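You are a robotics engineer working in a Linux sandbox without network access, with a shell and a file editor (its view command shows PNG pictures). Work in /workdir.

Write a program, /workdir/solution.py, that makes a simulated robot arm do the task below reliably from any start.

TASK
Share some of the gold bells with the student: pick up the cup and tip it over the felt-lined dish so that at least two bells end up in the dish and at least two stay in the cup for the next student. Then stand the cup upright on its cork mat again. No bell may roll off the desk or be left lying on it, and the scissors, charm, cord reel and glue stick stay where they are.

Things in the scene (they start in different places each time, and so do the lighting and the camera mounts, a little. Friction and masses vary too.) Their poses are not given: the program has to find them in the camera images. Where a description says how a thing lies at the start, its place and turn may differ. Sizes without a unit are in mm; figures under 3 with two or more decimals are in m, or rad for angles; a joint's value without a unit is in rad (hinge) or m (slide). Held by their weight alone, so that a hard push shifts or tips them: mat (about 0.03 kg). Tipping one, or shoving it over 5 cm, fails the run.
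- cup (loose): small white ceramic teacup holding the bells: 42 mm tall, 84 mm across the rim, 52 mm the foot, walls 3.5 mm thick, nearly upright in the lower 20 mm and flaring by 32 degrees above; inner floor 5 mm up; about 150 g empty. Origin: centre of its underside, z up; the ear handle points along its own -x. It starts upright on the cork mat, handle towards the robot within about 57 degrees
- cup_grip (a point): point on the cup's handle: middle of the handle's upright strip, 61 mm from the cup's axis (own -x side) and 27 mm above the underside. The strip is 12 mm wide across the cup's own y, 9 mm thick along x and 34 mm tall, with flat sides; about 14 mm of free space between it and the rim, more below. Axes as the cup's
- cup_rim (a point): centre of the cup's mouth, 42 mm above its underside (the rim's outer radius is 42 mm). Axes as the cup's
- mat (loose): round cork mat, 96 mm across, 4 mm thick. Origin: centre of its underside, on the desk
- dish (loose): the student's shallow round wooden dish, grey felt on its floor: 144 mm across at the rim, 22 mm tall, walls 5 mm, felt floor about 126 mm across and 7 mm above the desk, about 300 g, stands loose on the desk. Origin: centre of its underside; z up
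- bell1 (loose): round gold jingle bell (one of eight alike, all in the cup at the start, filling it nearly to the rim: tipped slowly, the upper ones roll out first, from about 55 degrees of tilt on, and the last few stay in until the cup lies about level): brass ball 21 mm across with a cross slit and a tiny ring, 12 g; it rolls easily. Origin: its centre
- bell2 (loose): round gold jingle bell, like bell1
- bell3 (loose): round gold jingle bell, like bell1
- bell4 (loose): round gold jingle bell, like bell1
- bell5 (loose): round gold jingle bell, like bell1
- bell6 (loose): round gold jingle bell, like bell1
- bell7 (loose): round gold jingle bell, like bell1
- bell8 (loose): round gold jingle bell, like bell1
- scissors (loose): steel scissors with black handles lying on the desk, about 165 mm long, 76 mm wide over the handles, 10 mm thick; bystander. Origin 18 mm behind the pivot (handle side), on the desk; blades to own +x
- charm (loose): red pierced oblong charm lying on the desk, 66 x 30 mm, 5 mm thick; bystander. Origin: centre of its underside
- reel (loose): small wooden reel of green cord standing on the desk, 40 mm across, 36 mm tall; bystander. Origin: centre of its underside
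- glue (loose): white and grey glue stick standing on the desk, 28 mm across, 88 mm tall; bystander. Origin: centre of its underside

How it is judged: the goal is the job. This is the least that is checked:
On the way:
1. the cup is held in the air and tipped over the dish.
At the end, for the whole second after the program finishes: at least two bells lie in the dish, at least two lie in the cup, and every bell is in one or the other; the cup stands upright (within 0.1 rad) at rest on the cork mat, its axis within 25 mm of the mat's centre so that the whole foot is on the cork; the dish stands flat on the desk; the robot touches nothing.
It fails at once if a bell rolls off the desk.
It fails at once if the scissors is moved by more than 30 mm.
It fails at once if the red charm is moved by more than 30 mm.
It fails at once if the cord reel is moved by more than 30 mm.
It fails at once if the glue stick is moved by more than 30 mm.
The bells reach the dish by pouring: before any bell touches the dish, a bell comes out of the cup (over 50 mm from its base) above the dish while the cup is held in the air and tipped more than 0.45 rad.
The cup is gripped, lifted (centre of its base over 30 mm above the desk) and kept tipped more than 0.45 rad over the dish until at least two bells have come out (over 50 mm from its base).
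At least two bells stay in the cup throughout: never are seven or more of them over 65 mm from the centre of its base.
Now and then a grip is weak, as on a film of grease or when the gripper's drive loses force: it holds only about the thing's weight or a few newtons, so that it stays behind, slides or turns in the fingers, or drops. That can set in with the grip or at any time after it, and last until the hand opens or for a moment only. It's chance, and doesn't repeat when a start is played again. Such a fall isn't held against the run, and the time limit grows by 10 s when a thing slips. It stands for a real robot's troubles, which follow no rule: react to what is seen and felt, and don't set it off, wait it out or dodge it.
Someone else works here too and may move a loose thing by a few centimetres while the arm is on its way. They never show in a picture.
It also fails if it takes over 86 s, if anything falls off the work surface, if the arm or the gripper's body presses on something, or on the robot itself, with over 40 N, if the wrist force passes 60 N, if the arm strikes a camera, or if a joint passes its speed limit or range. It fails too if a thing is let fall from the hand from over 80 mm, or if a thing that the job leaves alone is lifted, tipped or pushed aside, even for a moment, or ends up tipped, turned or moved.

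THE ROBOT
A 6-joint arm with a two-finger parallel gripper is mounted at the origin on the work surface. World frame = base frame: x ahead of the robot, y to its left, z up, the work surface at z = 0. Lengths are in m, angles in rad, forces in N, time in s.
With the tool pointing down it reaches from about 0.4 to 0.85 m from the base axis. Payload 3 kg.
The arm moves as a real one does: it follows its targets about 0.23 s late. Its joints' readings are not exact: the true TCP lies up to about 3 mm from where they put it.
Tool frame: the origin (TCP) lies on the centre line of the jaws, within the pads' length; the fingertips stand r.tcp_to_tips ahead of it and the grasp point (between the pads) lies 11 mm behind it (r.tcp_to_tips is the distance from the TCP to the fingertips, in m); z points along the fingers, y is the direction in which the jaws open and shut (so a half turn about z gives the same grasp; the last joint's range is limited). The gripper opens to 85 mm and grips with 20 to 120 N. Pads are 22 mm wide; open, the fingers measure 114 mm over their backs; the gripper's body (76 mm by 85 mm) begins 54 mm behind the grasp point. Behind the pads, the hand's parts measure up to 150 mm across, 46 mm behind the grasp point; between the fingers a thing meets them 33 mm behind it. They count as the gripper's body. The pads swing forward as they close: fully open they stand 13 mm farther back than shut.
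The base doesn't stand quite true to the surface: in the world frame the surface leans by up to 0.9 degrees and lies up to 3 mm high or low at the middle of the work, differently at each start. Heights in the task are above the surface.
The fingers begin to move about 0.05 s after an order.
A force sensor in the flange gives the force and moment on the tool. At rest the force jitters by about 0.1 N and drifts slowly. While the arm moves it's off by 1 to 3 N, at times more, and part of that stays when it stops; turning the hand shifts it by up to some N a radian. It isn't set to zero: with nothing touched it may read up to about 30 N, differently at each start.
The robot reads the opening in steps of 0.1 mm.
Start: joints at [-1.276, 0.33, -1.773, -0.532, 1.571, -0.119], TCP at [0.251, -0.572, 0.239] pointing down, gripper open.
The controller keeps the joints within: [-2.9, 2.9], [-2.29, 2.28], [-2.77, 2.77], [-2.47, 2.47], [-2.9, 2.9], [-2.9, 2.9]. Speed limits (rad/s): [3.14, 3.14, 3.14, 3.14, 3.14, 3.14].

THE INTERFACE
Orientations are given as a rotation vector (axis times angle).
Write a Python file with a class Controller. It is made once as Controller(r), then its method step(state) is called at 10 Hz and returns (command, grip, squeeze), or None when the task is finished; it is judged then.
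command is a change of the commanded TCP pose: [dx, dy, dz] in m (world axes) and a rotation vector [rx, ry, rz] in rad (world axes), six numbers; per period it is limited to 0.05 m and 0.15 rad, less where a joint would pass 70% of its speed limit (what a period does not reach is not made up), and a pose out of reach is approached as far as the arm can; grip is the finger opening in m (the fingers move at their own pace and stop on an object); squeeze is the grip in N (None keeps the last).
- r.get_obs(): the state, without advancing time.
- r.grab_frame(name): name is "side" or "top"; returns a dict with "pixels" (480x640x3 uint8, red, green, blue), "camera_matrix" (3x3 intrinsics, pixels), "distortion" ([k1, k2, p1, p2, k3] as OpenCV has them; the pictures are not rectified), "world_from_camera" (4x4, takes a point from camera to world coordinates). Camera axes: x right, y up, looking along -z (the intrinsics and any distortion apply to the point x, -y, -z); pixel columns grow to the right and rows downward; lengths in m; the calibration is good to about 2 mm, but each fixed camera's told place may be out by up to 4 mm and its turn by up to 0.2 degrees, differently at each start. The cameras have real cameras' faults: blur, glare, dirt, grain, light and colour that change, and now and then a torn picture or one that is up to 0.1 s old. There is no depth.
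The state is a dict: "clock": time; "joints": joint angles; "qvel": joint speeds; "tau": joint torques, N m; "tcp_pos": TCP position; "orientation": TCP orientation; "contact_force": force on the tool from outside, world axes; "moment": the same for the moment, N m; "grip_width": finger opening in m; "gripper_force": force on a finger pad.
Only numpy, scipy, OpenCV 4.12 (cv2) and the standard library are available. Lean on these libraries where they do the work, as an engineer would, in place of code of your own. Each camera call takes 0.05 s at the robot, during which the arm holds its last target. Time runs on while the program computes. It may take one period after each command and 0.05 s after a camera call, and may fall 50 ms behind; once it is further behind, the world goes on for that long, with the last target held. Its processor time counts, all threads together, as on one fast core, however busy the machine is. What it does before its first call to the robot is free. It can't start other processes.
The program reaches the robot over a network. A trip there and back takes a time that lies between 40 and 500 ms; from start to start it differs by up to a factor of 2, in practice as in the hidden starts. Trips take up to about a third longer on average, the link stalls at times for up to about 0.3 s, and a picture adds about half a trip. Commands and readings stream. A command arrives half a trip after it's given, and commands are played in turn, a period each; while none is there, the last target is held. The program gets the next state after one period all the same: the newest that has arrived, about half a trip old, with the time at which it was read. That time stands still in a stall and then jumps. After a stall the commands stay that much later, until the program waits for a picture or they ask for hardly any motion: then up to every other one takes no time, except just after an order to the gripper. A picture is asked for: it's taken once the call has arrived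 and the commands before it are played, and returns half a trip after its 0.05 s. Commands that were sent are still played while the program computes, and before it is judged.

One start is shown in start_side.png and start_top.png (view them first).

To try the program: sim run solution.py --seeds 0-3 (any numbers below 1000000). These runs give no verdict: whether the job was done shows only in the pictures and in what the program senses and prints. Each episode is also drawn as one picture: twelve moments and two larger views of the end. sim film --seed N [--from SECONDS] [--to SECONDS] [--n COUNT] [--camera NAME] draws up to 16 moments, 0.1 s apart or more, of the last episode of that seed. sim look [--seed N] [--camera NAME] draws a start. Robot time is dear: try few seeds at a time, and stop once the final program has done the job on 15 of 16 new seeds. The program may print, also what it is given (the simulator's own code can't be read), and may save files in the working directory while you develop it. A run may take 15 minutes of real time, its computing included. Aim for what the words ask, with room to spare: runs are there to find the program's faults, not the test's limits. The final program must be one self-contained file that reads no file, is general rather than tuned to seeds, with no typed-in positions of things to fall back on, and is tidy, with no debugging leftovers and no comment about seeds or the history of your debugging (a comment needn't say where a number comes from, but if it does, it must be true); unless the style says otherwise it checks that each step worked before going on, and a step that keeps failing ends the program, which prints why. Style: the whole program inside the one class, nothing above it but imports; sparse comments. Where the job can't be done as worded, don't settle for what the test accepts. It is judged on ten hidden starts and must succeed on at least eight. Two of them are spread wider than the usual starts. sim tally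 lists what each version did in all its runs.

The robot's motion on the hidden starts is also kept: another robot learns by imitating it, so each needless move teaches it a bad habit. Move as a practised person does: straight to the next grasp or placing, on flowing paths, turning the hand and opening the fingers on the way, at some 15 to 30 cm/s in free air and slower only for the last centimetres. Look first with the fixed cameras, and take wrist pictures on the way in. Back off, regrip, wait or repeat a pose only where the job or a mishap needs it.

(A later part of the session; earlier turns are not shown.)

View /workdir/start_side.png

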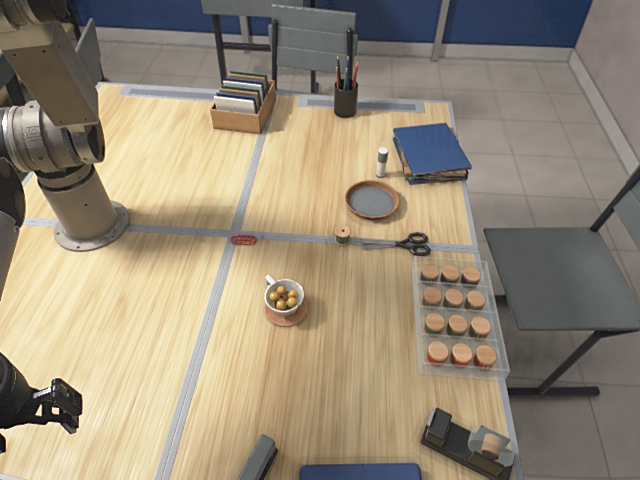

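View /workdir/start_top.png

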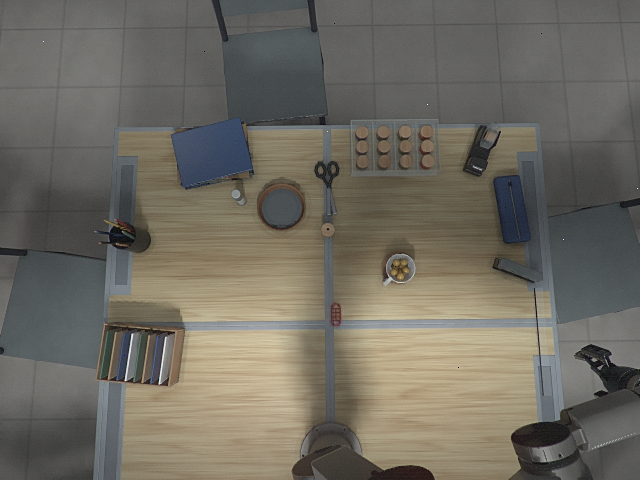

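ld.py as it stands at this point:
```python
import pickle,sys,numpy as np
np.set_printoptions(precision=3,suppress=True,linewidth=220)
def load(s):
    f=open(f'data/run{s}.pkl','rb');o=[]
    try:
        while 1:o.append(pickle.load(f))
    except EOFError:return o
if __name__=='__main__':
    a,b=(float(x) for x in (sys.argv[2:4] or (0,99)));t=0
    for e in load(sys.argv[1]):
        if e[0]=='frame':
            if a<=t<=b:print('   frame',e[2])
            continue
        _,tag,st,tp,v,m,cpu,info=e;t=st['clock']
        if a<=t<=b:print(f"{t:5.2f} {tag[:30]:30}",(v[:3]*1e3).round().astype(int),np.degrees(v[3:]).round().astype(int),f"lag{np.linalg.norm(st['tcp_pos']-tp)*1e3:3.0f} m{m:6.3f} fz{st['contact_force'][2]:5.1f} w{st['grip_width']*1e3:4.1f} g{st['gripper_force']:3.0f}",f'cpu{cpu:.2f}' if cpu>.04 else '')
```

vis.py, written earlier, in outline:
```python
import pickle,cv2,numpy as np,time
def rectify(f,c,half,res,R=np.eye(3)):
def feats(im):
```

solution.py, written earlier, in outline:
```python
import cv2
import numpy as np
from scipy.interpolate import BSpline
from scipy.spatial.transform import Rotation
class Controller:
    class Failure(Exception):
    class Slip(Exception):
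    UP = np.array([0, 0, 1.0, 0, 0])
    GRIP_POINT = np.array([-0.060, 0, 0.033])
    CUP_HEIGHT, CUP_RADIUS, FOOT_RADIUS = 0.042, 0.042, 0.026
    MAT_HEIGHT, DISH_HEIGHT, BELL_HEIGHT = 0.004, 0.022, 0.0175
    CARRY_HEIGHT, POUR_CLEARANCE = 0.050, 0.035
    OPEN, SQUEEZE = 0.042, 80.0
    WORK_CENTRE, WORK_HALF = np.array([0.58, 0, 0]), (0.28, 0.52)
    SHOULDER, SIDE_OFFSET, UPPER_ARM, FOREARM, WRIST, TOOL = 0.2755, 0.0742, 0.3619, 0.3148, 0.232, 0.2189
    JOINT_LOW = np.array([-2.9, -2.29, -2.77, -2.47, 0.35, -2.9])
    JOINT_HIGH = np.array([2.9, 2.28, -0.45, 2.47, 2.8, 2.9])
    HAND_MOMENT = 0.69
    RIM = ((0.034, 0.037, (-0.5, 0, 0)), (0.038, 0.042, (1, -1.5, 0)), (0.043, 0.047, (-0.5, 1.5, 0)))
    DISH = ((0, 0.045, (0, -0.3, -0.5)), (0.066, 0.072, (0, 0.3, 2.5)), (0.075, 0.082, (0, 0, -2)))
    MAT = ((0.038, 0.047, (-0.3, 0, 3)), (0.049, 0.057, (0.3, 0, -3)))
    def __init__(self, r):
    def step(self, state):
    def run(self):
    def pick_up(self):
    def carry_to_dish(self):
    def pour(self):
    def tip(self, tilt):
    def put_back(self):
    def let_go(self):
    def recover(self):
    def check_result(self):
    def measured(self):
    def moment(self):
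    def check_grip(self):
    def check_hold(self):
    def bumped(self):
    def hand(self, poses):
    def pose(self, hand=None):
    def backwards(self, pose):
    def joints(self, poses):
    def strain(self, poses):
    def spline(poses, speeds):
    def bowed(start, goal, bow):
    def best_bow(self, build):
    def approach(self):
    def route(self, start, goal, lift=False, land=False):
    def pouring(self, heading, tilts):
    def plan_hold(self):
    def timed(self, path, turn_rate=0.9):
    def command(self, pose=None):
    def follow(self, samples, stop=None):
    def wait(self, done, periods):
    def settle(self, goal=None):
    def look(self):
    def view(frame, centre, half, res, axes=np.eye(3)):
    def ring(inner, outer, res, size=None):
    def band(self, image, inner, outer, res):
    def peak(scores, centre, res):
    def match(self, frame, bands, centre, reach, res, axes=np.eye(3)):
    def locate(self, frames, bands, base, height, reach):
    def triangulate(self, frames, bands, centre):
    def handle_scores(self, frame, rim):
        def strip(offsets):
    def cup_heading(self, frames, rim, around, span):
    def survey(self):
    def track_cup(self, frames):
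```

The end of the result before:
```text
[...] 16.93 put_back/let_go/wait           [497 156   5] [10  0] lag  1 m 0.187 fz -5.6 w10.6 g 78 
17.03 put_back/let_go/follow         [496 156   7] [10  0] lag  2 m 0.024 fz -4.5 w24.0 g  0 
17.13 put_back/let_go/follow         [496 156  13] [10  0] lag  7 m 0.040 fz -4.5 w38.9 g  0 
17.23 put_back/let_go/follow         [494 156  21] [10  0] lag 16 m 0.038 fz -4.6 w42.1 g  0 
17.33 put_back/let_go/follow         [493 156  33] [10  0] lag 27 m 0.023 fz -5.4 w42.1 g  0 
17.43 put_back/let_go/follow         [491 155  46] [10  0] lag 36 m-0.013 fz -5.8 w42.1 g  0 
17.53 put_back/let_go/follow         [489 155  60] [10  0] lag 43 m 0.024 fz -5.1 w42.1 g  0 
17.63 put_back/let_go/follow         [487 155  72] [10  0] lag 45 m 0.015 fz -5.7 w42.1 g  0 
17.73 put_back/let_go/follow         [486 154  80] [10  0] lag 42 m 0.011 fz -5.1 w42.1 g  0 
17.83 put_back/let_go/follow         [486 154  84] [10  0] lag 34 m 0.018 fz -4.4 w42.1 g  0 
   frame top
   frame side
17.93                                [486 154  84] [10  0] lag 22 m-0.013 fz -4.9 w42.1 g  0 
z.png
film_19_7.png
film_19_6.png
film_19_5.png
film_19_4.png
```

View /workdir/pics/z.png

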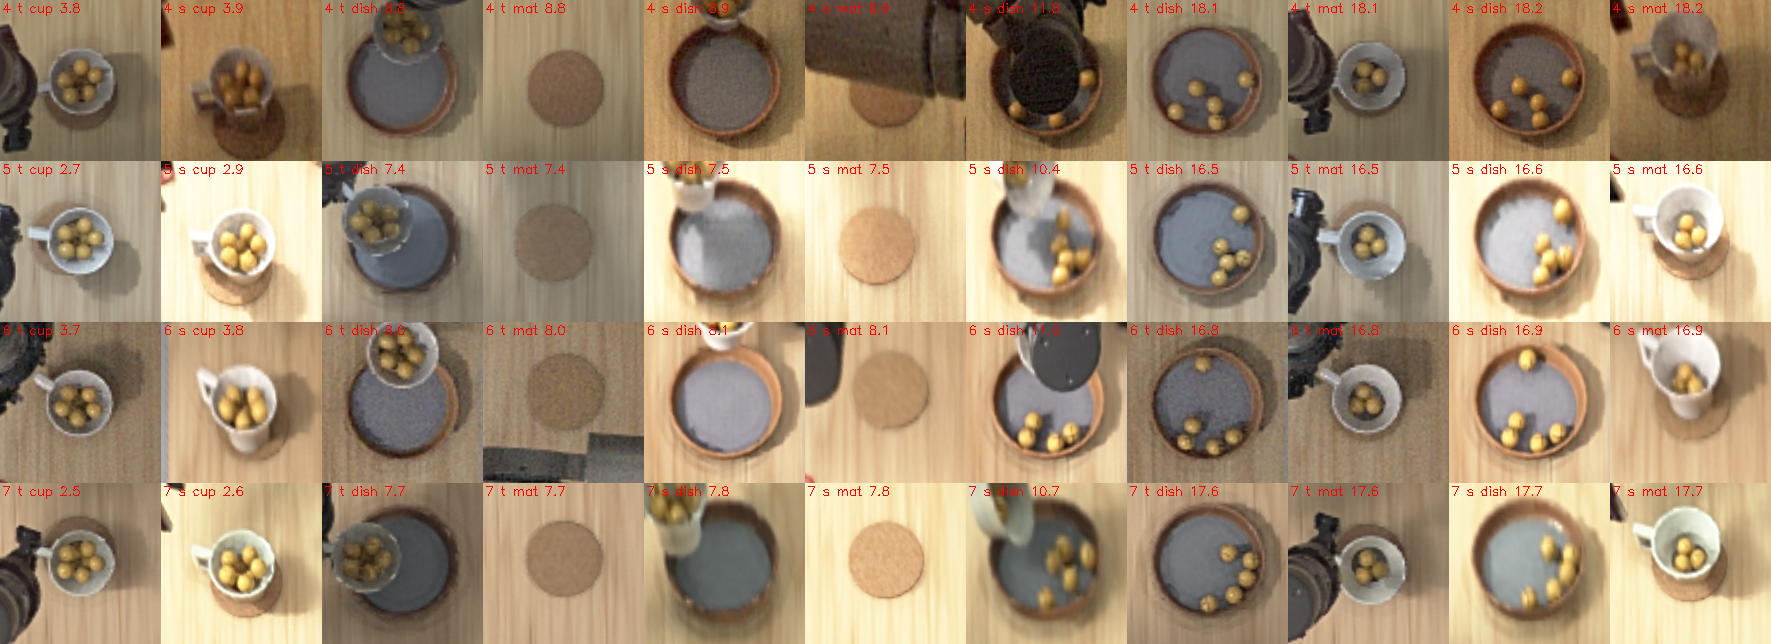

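```bash
cd /workdir; cat > pl.py <<'E'
from ld import *
import cv2
rows=[]
for s in sys.argv[1:]:
    S=[e for e in load(s) if e[0]=='state'];im=np.full((230,1500,3),255,np.uint8)
    t=np.array([e[2]['clock'] for e in S]);k=min(75,1480/t[-1])
    def pl(y,c): cv2.polylines(im,[np.c_[t*k,120-np.array(y)].astype(np.int32)],False,c,1,cv2.LINE_AA)
    for y in(0,.25): pl(t*0+y*200,(220,220,220))
    pl([e[5]*200 for e in S],(0,0,255)); f=np.array([e[2]['contact_force'][2] for e in S]);pl((f-f[0])*10-40,(0,160,0))
    pl([e[2]['gripper_force'] for e in S],(255,0,0)); pl([np.degrees(e[4][4]) for e in S],(0,0,0)); pl([e[4][2]*1e3-100 for e in S],(200,0,200));pl([np.degrees(e[4][3])/2 for e in S],(0,160,220))
    cv2.putText(im,s,(2,14),0,.5,0);rows.append(im);im[-1]=0
cv2.imwrite('pics/p.png',np.vstack(rows))
E
python3 pl.py 4 5 6 7
```

View /workdir/pics/p.png

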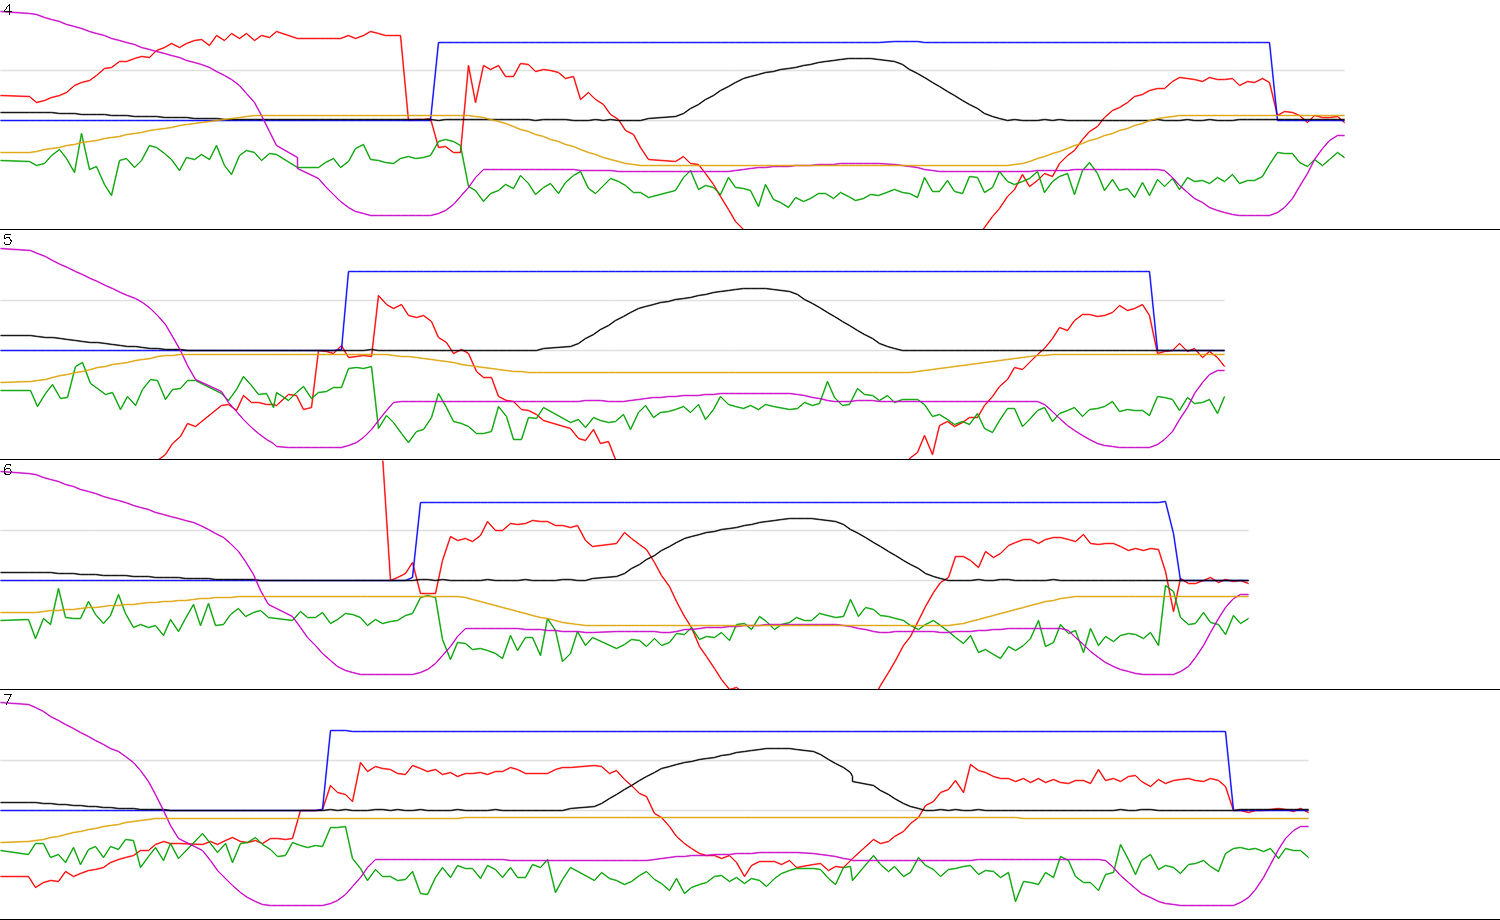

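```bash
cd /workdir; cat > mo.py <<'E'
from ld import *
from scipy.spatial.transform import Rotation as Rot
for s in '4567':
    S=[e for e in load(s) if e[0]=='state'];M=np.array([e[2]['moment'] for e in S]);R=Rot.from_rotvec([e[2]['orientation'] for e in S]).as_matrix()
    held=np.array([e[2]['gripper_force']>50 for e in S]);z=np.array([e[2]['tcp_pos'][2] for e in S]);tilt=np.array([e[4][4] for e in S]);i=np.arange(len(S))
    full=held&(z>.05)&(i<tilt.argmax())&(tilt<.75);less=held&(z>.05)&(i>tilt.argmax());use=~held|full|less
    g=[0,0,-1.];cz=np.cross(R[:,:,2],g);cx=np.cross(R[:,:,0],g)
    A=np.concatenate([np.tile(np.eye(3),(len(S),1,1)),np.stack([cz,cz*full[:,None],cx*full[:,None],cz*less[:,None],cx*less[:,None]],-1)],-1)
    x=np.linalg.lstsq(A[use].reshape(-1,8),M[use].ravel(),rcond=None)[0];r=(A@x-M)[use];print(s,x,r.std(0),abs(r).max(0))
E
python3 mo.py
```

```text
4 [-0.059  0.423  0.053  0.65   0.804  0.153  0.663  0.101] [0.023 0.08  0.176] [0.098 0.303 0.492]
5 [-1.331 -0.26  -0.165  1.475 -0.241  0.297 -0.662  0.344] [0.109 0.094 0.146] [0.383 0.258 0.322]
6 [ 0.526  0.256 -0.574  1.708 -0.1    0.205 -0.173  0.15 ] [0.05  0.047 0.161] [0.418 0.156 0.327]
7 [-0.285 -0.112 -0.165  0.968  0.255  0.164  0.145  0.134] [0.03  0.016 0.073] [0.123 0.055 0.233]
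```

```bash
cd /workdir; cat > mo2.py <<'E'
from ld import *
from scipy.spatial.transform import Rotation as Rot
for s in '45':
    for e in [e for e in load(s) if e[0]=='state'][:125:4]:
        st=e[2];R=Rot.from_rotvec(st['orientation']);print(e[1][:14],st['joints'].round(2),st['moment'],R.inv().apply(st['moment']),st['contact_force'].round(1),R.inv().apply(st['contact_force']).round(1))
    print()
E
python3 mo2.py
```

```text
pick_up/follow [-1.28  0.33 -1.77 -0.53  1.57 -0.12] [-0.079  0.479  0.123] [-0.47  -0.121 -0.122] [-17.4  -1.6  -5.2] [-5.5 16.5  5.2]
pick_up/follow [-1.26  0.31 -1.81 -0.55  1.57 -0.13] [-0.096  0.476  0.108] [-0.471 -0.114 -0.109] [-17.5  -2.1  -4.7] [-5.5 16.7  4.7]
pick_up/follow [-1.15  0.19 -2.02 -0.65  1.57 -0.17] [-0.072  0.472  0.08 ] [-0.432 -0.202 -0.088] [-15.5  -0.8  -2.5] [-8.  13.3  2.4]
pick_up/follow [-1.    0.06 -2.23 -0.75  1.57 -0.2 ] [-0.059  0.469  0.046] [-0.374 -0.286 -0.061] [-15.1  -2.2  -8.7] [-9.3 12.3  8.4]
pick_up/follow [-0.81 -0.02 -2.38 -0.84  1.58 -0.21] [-0.052  0.47   0.013] [-0.308 -0.358 -0.032] [-13.7  -2.2  -5.2] [-10.3   9.5   4.6]
pick_up/follow [-0.6  -0.07 -2.49 -0.93  1.58 -0.19] [-0.043  0.494 -0.029] [-0.24  -0.435  0.009] [-15.4  -1.6  -5.1] [-13.8   7.6   4. ]
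pick_up/follow [-0.38 -0.07 -2.57 -1.02  1.58 -0.14] [-0.031  0.493 -0.061] [-0.151 -0.473  0.044] [-14.4  -2.6  -4.6] [-13.8   5.9   3.3]
pick_up/follow [-0.16 -0.04 -2.61 -1.13  1.58 -0.08] [-0.07   0.521 -0.07 ] [-0.115 -0.514  0.056] [-15.3  -3.6  -6.6] [-15.7   4.7   4.8]
pick_up/follow [ 0.04  0.09 -2.62 -1.28  1.58 -0.03] [-0.052  0.512 -0.089] [-0.027 -0.514  0.087] [-14.5  -1.8  -5.2] [-15.1   0.8   3.2]
pick_up/follow [ 0.18  0.36 -2.61 -1.53  1.57  0.01] [-0.056  0.502 -0.086] [ 0.018 -0.504  0.09 ] [-13.9  -3.2  -5.9] [-14.9   0.8   3.8]
pick_up/follow [ 0.19  0.56 -2.59 -1.71  1.57  0.01] [-0.043  0.503 -0.089] [ 0.033 -0.503  0.095] [-13.6  -1.3  -5.9] [-14.3  -1.1   3.9]
pick_up/follow [ 0.19  0.73 -2.56 -1.86  1.57  0.01] [-0.055  0.54  -0.096] [ 0.026 -0.541  0.101] [-14.8  -2.3  -5.1] [-15.5  -0.4   3. ]
pick_up/settle [ 0.19  0.82 -2.53 -1.93  1.57  0.01] [-0.064  0.516 -0.096] [ 0.013 -0.52   0.099] [-14.2  -2.6  -5.1] [-15.    0.1   3. ]
pick_up/wait [ 0.19  0.83 -2.53 -1.93  1.57  0.01] [-0.053  0.508 -0.099] [ 0.022 -0.51   0.103] [-13.5  -2.1  -4.7] [-14.2  -0.2   2.8]
carry_to_dish/ [ 0.19  0.83 -2.53 -1.93  1.57  0.01] [-0.366  0.283 -0.19 ] [-0.335 -0.342  0.144] [-13.2  -3.5  -3.7] [-14.    1.1   1.7]
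carry_to_dish/ [ 0.19  0.74 -2.54 -1.85  1.57  0.02] [-0.11   0.754 -0.09 ] [ 0.004 -0.762  0.092] [-13.   -2.2  -8.5] [-14.3  -0.    6.5]
carry_to_dish/ [ 0.14  0.62 -2.54 -1.73  1.56  0.13] [-0.035  0.784 -0.076] [-0.034 -0.784  0.074] [-13.8  -0.5  -6.7] [-14.6   0.3   4.8]
carry_to_dish/ [ 0.04  0.61 -2.47 -1.63  1.53  0.35] [ 0.062  0.767 -0.063] [-0.183 -0.749  0.04 ] [-14.5  -1.5  -7.5] [-14.2   5.9   5.6]
carry_to_dish/ [-0.06  0.61 -2.34 -1.49  1.49  0.6 ] [ 0.131  0.668 -0.008] [-0.308 -0.606 -0.033] [-15.3  -2.3  -6.3] [-11.4  11.3   4.7]
carry_to_dish/ [-0.15  0.64 -2.16 -1.32  1.47  0.86] [0.218 0.662 0.035] [-0.442 -0.531 -0.094] [-17.2  -2.9  -7. ] [-7.4 16.2  5.9]
carry_to_dish/ [-0.24  0.7  -1.94 -1.13  1.45  1.12] [0.26  0.543 0.062] [-0.465 -0.366 -0.126] [-19.4  -0.2  -8.4] [-4.9 19.   7.7]
pour/tip/follo [-0.3   0.76 -1.78 -1.    1.45  1.27] [0.276 0.506 0.094] [-0.489 -0.277 -0.159] [-17.1   0.9  -6.2] [-1.7 17.1  6. ]
pour/tip/follo [-0.36  0.72 -1.73 -0.84  1.64  1.21] [-0.028  0.45   0.202] [-0.465  0.032 -0.166] [-16.4  -1.   -8.6] [ 1.8 16.3  8.7]
pour/tip/follo [-0.46  0.7  -1.62 -0.56  1.91  1.09] [-0.463  0.408  0.374] [-0.516  0.468 -0.187] [-18.1  -1.   -8.2] [ 4.1 17.9  7.5]
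pour/tip/follo [-0.53  0.72 -1.48 -0.28  2.09  0.96] [-0.765  0.316  0.464] [-0.522  0.768 -0.194] [-18.3  -0.7  -9.4] [ 6.  18.3  7.4]
pour/tip/follo [-0.56  0.75 -1.38 -0.1   2.17  0.87] [-0.887  0.239  0.486] [-0.499  0.889 -0.199] [-16.9  -1.5  -9. ] [ 7.2 16.9  5.8]
pour/tip/follo [-0.58  0.79 -1.27  0.06  2.23  0.8 ] [-0.966  0.197  0.515] [-0.509  0.968 -0.198] [-17.7  -1.   -8.4] [ 7.  17.7  5. ]
pour/wait [-0.6   0.83 -1.16  0.22  2.28  0.72] [-1.043  0.148  0.52 ] [-0.499  1.045 -0.196] [-17.4  -0.8  -8.6] [ 7.4 17.3  4.6]
pour/tip/follo [-0.61  0.85 -1.14  0.24  2.29  0.71] [-1.028  0.124  0.499] [-0.473  1.028 -0.201] [-16.8  -0.4  -8.5] [ 7.1 16.8  4.7]
pour/tip/follo [-0.56  0.76 -1.37 -0.11  2.17  0.87] [-0.874  0.241  0.494] [-0.506  0.877 -0.204] [-17.2  -3.1  -8.3] [ 8.  17.2  4.1]
pour/tip/follo [-0.48  0.7  -1.59 -0.51  1.95  1.06] [-0.512  0.383  0.383] [-0.506  0.515 -0.184] [-17.9  -1.9  -6.8] [ 4.6 17.9  5.5]
pour/tip/follo [-0.38  0.71 -1.72 -0.81  1.68  1.19] [-0.116  0.473  0.225] [-0.496  0.116 -0.167] [-19.1   0.2  -6.3] [ 0.5 19.1  6.3]

pick_up/follow [-1.28  0.33 -1.77 -0.53  1.57 -0.12] [-1.161 -0.123 -0.477] [-0.354  1.112  0.477] [  3.2 -16.9  -3.4] [16.8  3.9  3.3]
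pick_up/follow [-1.26  0.31 -1.82 -0.56  1.57 -0.13] [-1.214 -0.132 -0.484] [-0.402  1.154  0.482] [  3.5 -18.4  -2.8] [18.1  4.7  3. ]
pick_up/follow [-1.16  0.2  -2.07 -0.75  1.58 -0.21] [-1.209 -0.117 -0.388] [-0.629  1.05   0.357] [  1.3 -18.1  -0.7] [15.5  9.5  1.5]
pick_up/follow [-1.01  0.11 -2.31 -0.96  1.6  -0.28] [-1.2   -0.021 -0.246] [-0.903  0.815  0.148] [  0.9 -18.4  -3.6] [12.4 13.1  5. ]
pick_up/follow [-0.84  0.11 -2.47 -1.18  1.62 -0.32] [-1.231  0.031 -0.15 ] [-1.096  0.58  -0.04 ] [  1.9 -18.1  -3.4] [ 9.8 14.7  5.2]
pick_up/follow [-0.67  0.2  -2.56 -1.41  1.64 -0.34] [-1.26   0.092 -0.074] [-1.21   0.313 -0.203] [  1.  -19.2  -3.3] [ 6.1 17.9  5. ]
pick_up/follow [-0.51  0.56 -2.56 -1.8   1.65 -0.34] [-1.297  0.107 -0.016] [-1.258  0.102 -0.319] [  1.8 -18.5  -3.7] [ 3.6 17.9  4.8]
pick_up/follow [-0.5   0.72 -2.52 -1.91  1.66 -0.33] [-1.307  0.12  -0.01 ] [-1.268  0.085 -0.331] [  1.4 -18.3  -2.9] [ 3.3 17.8  3.9]
pick_up/follow [-0.49  0.85 -2.47 -2.    1.66 -0.32] [-1.305  0.107 -0.015] [-1.265  0.096 -0.326] [  1.4 -17.9  -3.6] [ 3.1 17.5  4.6]
pick_up/settle [-0.48  0.94 -2.43 -2.05  1.66 -0.32] [-1.334  0.102 -0.025] [-1.294  0.108 -0.323] [  0.9 -19.1  -4.2] [ 2.7 18.7  5. ]
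pick_up/wait [-0.48  0.95 -2.42 -2.05  1.65 -0.32] [-1.343  0.147 -0.036] [-1.312  0.065 -0.316] [  1.  -19.   -3.1] [ 3.  18.6  4. ]
carry_to_dish/ [-0.48  0.95 -2.42 -2.05  1.65 -0.32] [-1.124  0.056  0.036] [-1.071  0.121 -0.326] [  0.4 -17.8  -1. ] [ 2.9 17.5  1.8]
carry_to_dish/ [-0.48  0.86 -2.44 -1.99  1.65 -0.3 ] [-1.335  0.36  -0.037] [-1.337 -0.139 -0.325] [  1.3 -18.   -7.7] [ 2.  17.5  8.5]
carry_to_dish/ [-0.38  0.77 -2.47 -1.93  1.61 -0.15] [-1.317  0.357 -0.076] [-1.336 -0.054 -0.285] [  1.4 -17.6  -6.2] [ 3.5 16.8  7.3]
carry_to_dish/ [-0.2   0.76 -2.45 -1.9   1.53  0.15] [-1.206  0.342 -0.134] [-1.243  0.093 -0.186] [  1.  -17.8  -6.7] [ 5.1 16.3  8.3]
carry_to_dish/ [ 0.01  0.73 -2.37 -1.76  1.45  0.49] [-1.104  0.334 -0.209] [-1.146  0.232 -0.082] [  1.2 -18.5  -7.5] [ 7.7 15.7  9.8]
carry_to_dish/ [ 0.19  0.71 -2.23 -1.55  1.38  0.81] [-0.978  0.24  -0.317] [-0.978  0.391  0.073] [  2.7 -16.4  -8.3] [ 9.4 11.5 11.1]
pour/tip/follo [ 0.33  0.71 -2.04 -1.31  1.34  1.1 ] [-0.938  0.255 -0.38 ] [-0.915  0.48   0.146] [  2.  -17.6  -6.7] [11.7 11.1 10. ]
pour/tip/follo [ 0.32  0.69 -2.02 -1.2   1.41  1.09] [-0.992  0.118 -0.334] [-0.833  0.613  0.199] [  3.  -16.5  -6.4] [12.4  9.5  8.8]
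pour/tip/follo [ 0.23  0.6  -1.92 -0.88  1.66  1.  ] [-1.172 -0.223 -0.195] [-0.649  0.981  0.28 ] [  3.6 -16.9  -7.3] [15.2  9.4  5.8]
pour/tip/follo [ 0.14  0.59 -1.74 -0.5   1.88  0.88] [-1.323 -0.475 -0.055] [-0.533  1.267  0.299] [  4.6 -18.2  -5.6] [17.   9.6 -0.9]
pour/tip/follo [ 0.09  0.61 -1.6  -0.25  1.98  0.79] [-1.33  -0.608 -0.023] [-0.424  1.367  0.3  ] [  4.3 -19.2  -5.6] [17.1 10.6 -4. ]
pour/tip/follo [ 0.06  0.64 -1.5  -0.09  2.04  0.72] [-1.288 -0.665 -0.006] [-0.346  1.379  0.285] [  5.1 -19.9  -4. ] [16.4 10.5 -7.6]
pour/tip/follo [ 0.04  0.69 -1.38  0.08  2.09  0.66] [-1.276 -0.717  0.002] [-0.29   1.407  0.282] [  5.3 -20.   -4.9] [16.4 10.5 -8.7]
pour/tip/follo [ 0.02  0.73 -1.3   0.18  2.12  0.62] [-1.234 -0.721 -0.003] [-0.246  1.382  0.269] [  5.6 -19.2  -5.3] [15.9  9.6 -9.1]
pour/tip/follo [ 0.03  0.69 -1.4   0.04  2.09  0.67] [-1.284 -0.695 -0.025] [-0.282  1.402  0.293] [  5.1 -20.3  -4.7] [16.5 10.6 -8.7]
pour/tip/follo [ 0.1   0.6  -1.69 -0.41  1.92  0.84] [-1.341 -0.533 -0.073] [-0.472  1.326  0.325] [  4.9 -20.   -4.8] [18.  10.6 -3.6]
pour/tip/follo [ 0.2   0.59 -1.89 -0.82  1.7   0.98] [-1.253 -0.245 -0.162] [-0.678  1.06   0.268] [  3.1 -18.7  -4.5] [15.9 11.   2.1]
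put_back/follo [ 0.29  0.67 -2.   -1.17  1.45  1.07] [-1.039  0.031 -0.336] [-0.796  0.715  0.226] [  3.8 -16.7  -4.3] [13.8  9.1  6.3]
put_back/follo [ 0.31  0.71 -2.06 -1.33  1.35  1.06] [-0.875  0.185 -0.34 ] [-0.819  0.475  0.14 ] [  2.4 -16.5  -5.8] [11.3 10.3  8.8]
put_back/follo [ 0.18  0.71 -2.23 -1.55  1.38  0.81] [-1.004  0.22  -0.313] [-0.985  0.424  0.061] [  2.4 -18.   -6.8] [10.5 13.   9.8]
put_back/follo [-0.01  0.73 -2.38 -1.78  1.45  0.47] [-1.106  0.285 -0.211] [-1.126  0.27  -0.084] [  1.2 -15.5  -6.4] [ 6.4 13.1  8.3]
```

```bash
cd /workdir; cat > ob.py <<'E'
from ld import *
import cv2,time
from solution import Controller as C
from vis import rectify
c=C(None);rows=[]
for i in range(12):
    d=pickle.load(open(f'data/s{i}.pkl','rb'));res=.005;t=time.process_time()
    cen=np.array([.6,0,0]);half=(.25,.5)
    m=[]
    for f in(d['top0'],d['side0']):
        Y=np.array([c.view(f,cen+[0,0,z],half,res)[...,1] for z in(.025,.05,.075)])
        Y8=np.clip(Y[0]*128+64,0,255).astype(np.uint8)
        desk=(cv2.medianBlur(Y8,41)-64.)/128
        m.append(np.min(desk-Y,0))
    tall=cv2.blur(np.minimum(*m),(2,2))
    _,Y,R=cv2.split(c.view(d['side0'],cen+[0,0,.015],half,res))
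    g=-(R-.35*Y); g=cv2.blur(g-np.median(g),(4,2))
    im=rectify(d['top0'],cen+[0,0,.04],half,res)[...,::-1].copy()
    u=lambda x:cv2.cvtColor(np.clip(x*1000,0,255).astype(np.uint8),cv2.COLOR_GRAY2BGR)
    im[tall>.09]=(0,0,255)
    rows.append(np.hstack([im,u(tall),u(g)]))
print(time.process_time()-t)
cv2.imwrite('pics/z.png',cv2.resize(np.vstack([np.hstack(rows[i*4:i*4+4]) for i in range(3)]),None,fx=1.6,fy=1.6))
E
python3 ob.py
```

View /workdir/pics/z.png

```text
0.004168889000000009
```

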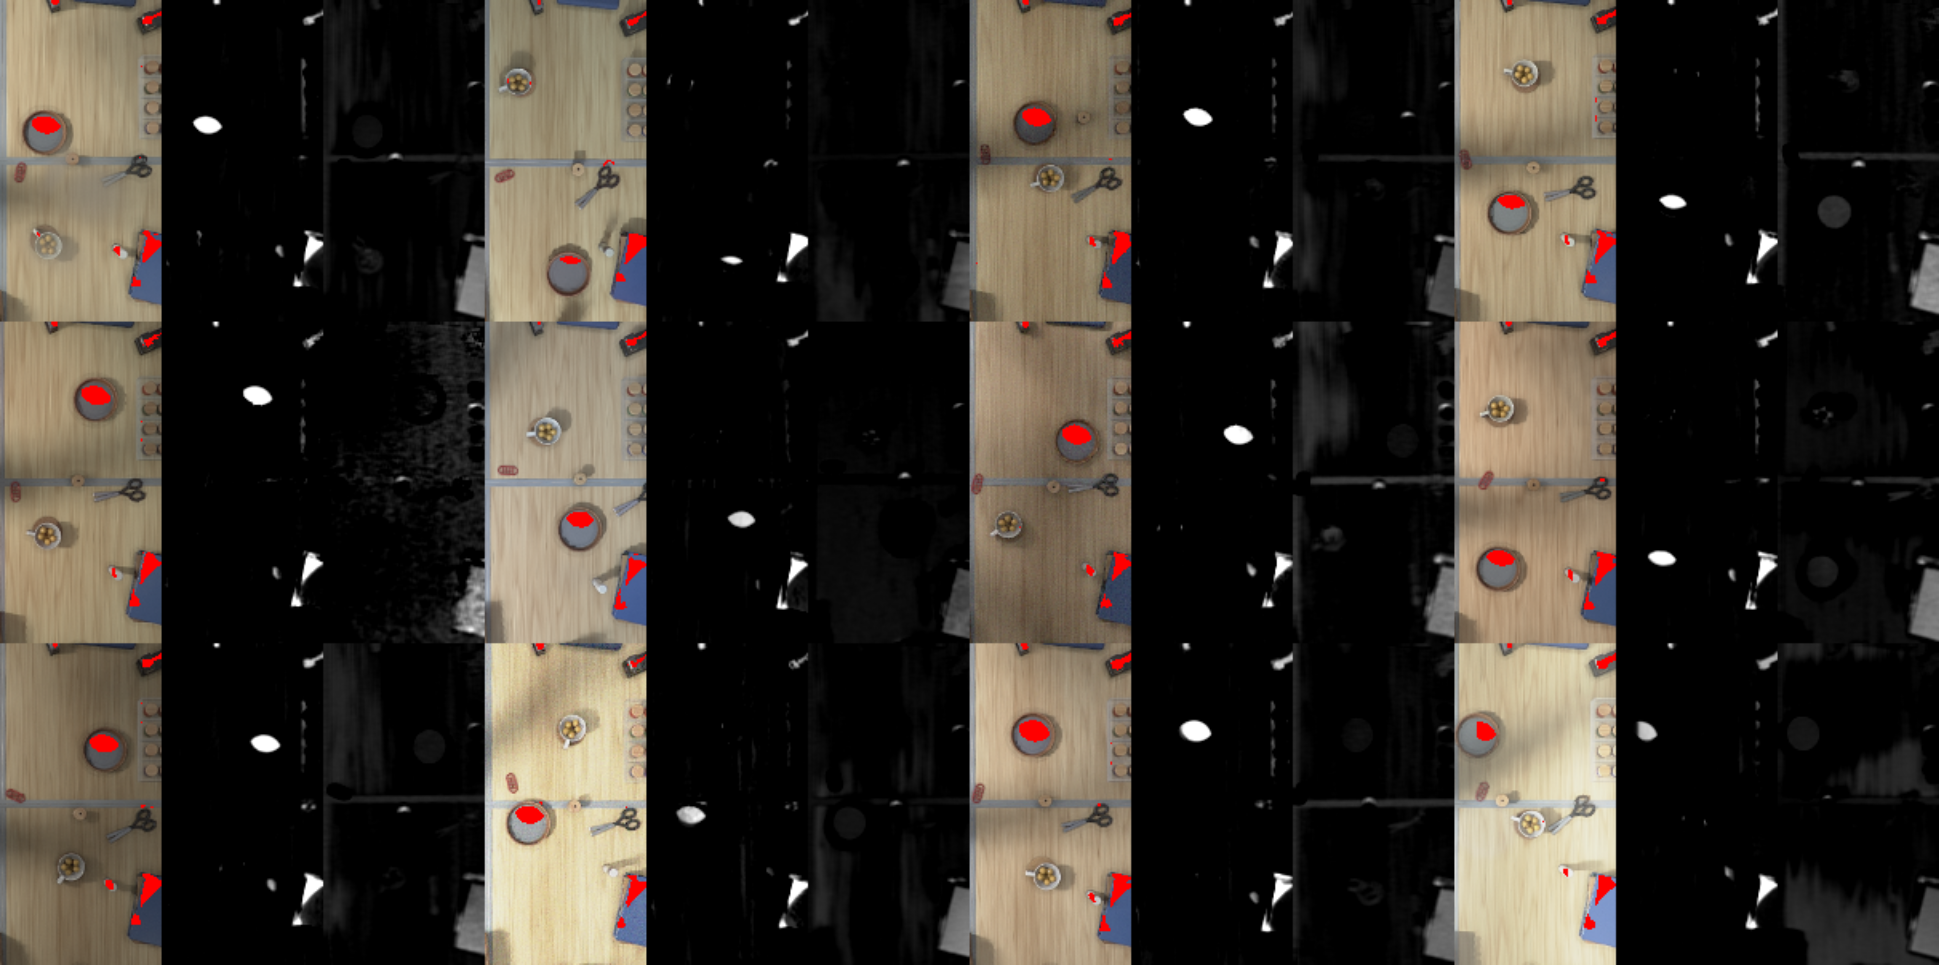

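```bash
cd /workdir; cat > ob.py <<'E'
from ld import *
import cv2,time
from solution import Controller as C
from vis import rectify
c=C(None);rows=[]
for i in range(12):
    d=pickle.load(open(f'data/s{i}.pkl','rb'));res=.005;t=time.process_time()
    cen=np.array([.6,0,0]);half=(.25,.5)
    m=[]
    for f,w in zip((d['top0'],d['side0']),(0,.5)):
        V=np.array([c.view(f,cen+[0,0,z],half,res) for z in(.03,.05,.07)])
        desk=cv2.medianBlur(np.uint8(np.clip(V[1]*[40,128,128]+[0,64,64],0,255)),41)
        D=V-(desk-np.array([0,64,64.]))/[40,128,128]
        m.append(np.min(-D[...,1]+w*abs(D[...,0]),0))
    tall=cv2.blur(np.minimum(.5*m[0],m[1]),(2,2))
    im=rectify(d['top0'],cen+[0,0,.04],half,res)[...,::-1].copy()
    u=lambda x:cv2.cvtColor(np.clip(x*1000,0,255).astype(np.uint8),cv2.COLOR_GRAY2BGR)
    im[tall>.05]=(0,0,255)
    rows.append(np.hstack([im,u(tall)]))
A=cv2.resize(np.vstack([np.hstack(rows[i*6:i*6+6]) for i in range(2)]),None,fx=1.5,fy=1.5)
rows=[]
for s in '4567':
    E=[e for e in load(s) if e[0]=='frame'];row=[]
    for _,tag,n,f,st,info in E[4:]:
        cen=info['dish']+[0,0,.0175];res=.002
        V=c.view(f,cen,.08,res)
        gold=V[...,1]-1.5*V[...,2]
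        rr=np.hypot(*np.mgrid[-40:41,-40:41])*res
        gold-=np.percentile(gold[rr<.05],35)
        g=c.band(np.minimum(gold,.6),0,.008,res);g[rr>.06]=0
        im=cv2.resize(rectify(f,cen,.08,res)[...,::-1].copy(),None,fx=2.2,fy=2.2);v=[]
        G=cv2.resize(cv2.cvtColor(np.clip(gold*300,0,255).astype(np.uint8),cv2.COLOR_GRAY2BGR),None,fx=2.2,fy=2.2)
        for k in range(8):
            _,b,_,l=cv2.minMaxLoc(g);v.append(round(b,2));cv2.circle(g,l,9,0,-1)
            if b>.25:cv2.circle(im,(int(l[0]*2.2),int(l[1]*2.2)),2,(0,0,255),-1)
        print(s,n,v);row+=[im,G]
    rows.append(np.hstack(row))
B=np.vstack(rows);w=max(A.shape[1],B.shape[1]);pad=lambda x:np.pad(x,((0,0),(0,w-x.shape[1]),(0,0)))
cv2.imwrite('pics/z.png',np.vstack([pad(A),pad(B)]))
E
python3 ob.py
```

View /workdir/pics/z.png

```text
4 top [0.28, 0.27, 0.1, 0.07, 0.06, 0.05, 0.05, 0.03]
4 side [0.14, 0.09, 0.07, 0.06, 0.06, 0.05, 0.05, 0.04]
4 side [0.5, 0.43, 0.43, 0.33, 0.3, 0.3, 0.24, 0.21]
4 top [0.31, 0.3, 0.3, 0.3, 0.29, 0.03, 0.02, 0.02]
4 side [0.42, 0.4, 0.4, 0.4, 0.35, 0.06, 0.06, 0.06]
5 top [0.28, 0.24, 0.22, 0.21, 0.21, 0.1, 0.06, 0.05]
5 side [0.04, 0.03, 0.03, 0.03, 0.03, 0.03, 0.02, 0.02]
5 side [0.37, 0.35, 0.33, 0.3, 0.26, 0.13, 0.09, 0.04]
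5 top [0.29, 0.29, 0.29, 0.28, 0.24, 0.11, 0.04, 0.02]
5 side [0.39, 0.39, 0.36, 0.35, 0.34, 0.11, 0.08, 0.08]
6 top [0.4, 0.36, 0.24, 0.19, 0.16, 0.11, 0.09, 0.07]
6 side [0.06, 0.05, 0.05, 0.05, 0.04, 0.04, 0.04, 0.04]
6 side [0.46, 0.42, 0.41, 0.4, 0.07, 0.05, 0.05, 0.05]
6 top [0.31, 0.31, 0.3, 0.3, 0.29, 0.08, 0.07, 0.07]
6 side [0.48, 0.47, 0.46, 0.45, 0.41, 0.1, 0.06, 0.05]
7 top [0.29, 0.27, 0.24, 0.24, 0.17, 0.15, 0.15, 0.09]
7 side [0.07, 0.05, 0.02, 0.02, 0.02, 0.02, 0.01, 0.01]
7 side [0.32, 0.28, 0.27, 0.26, 0.25, 0.23, 0.1, 0.08]
7 top [0.28, 0.28, 0.28, 0.27, 0.24, 0.01, 0.01, 0.01]
7 side [0.36, 0.31, 0.31, 0.3, 0.29, 0.25, 0.07, 0.07]
```

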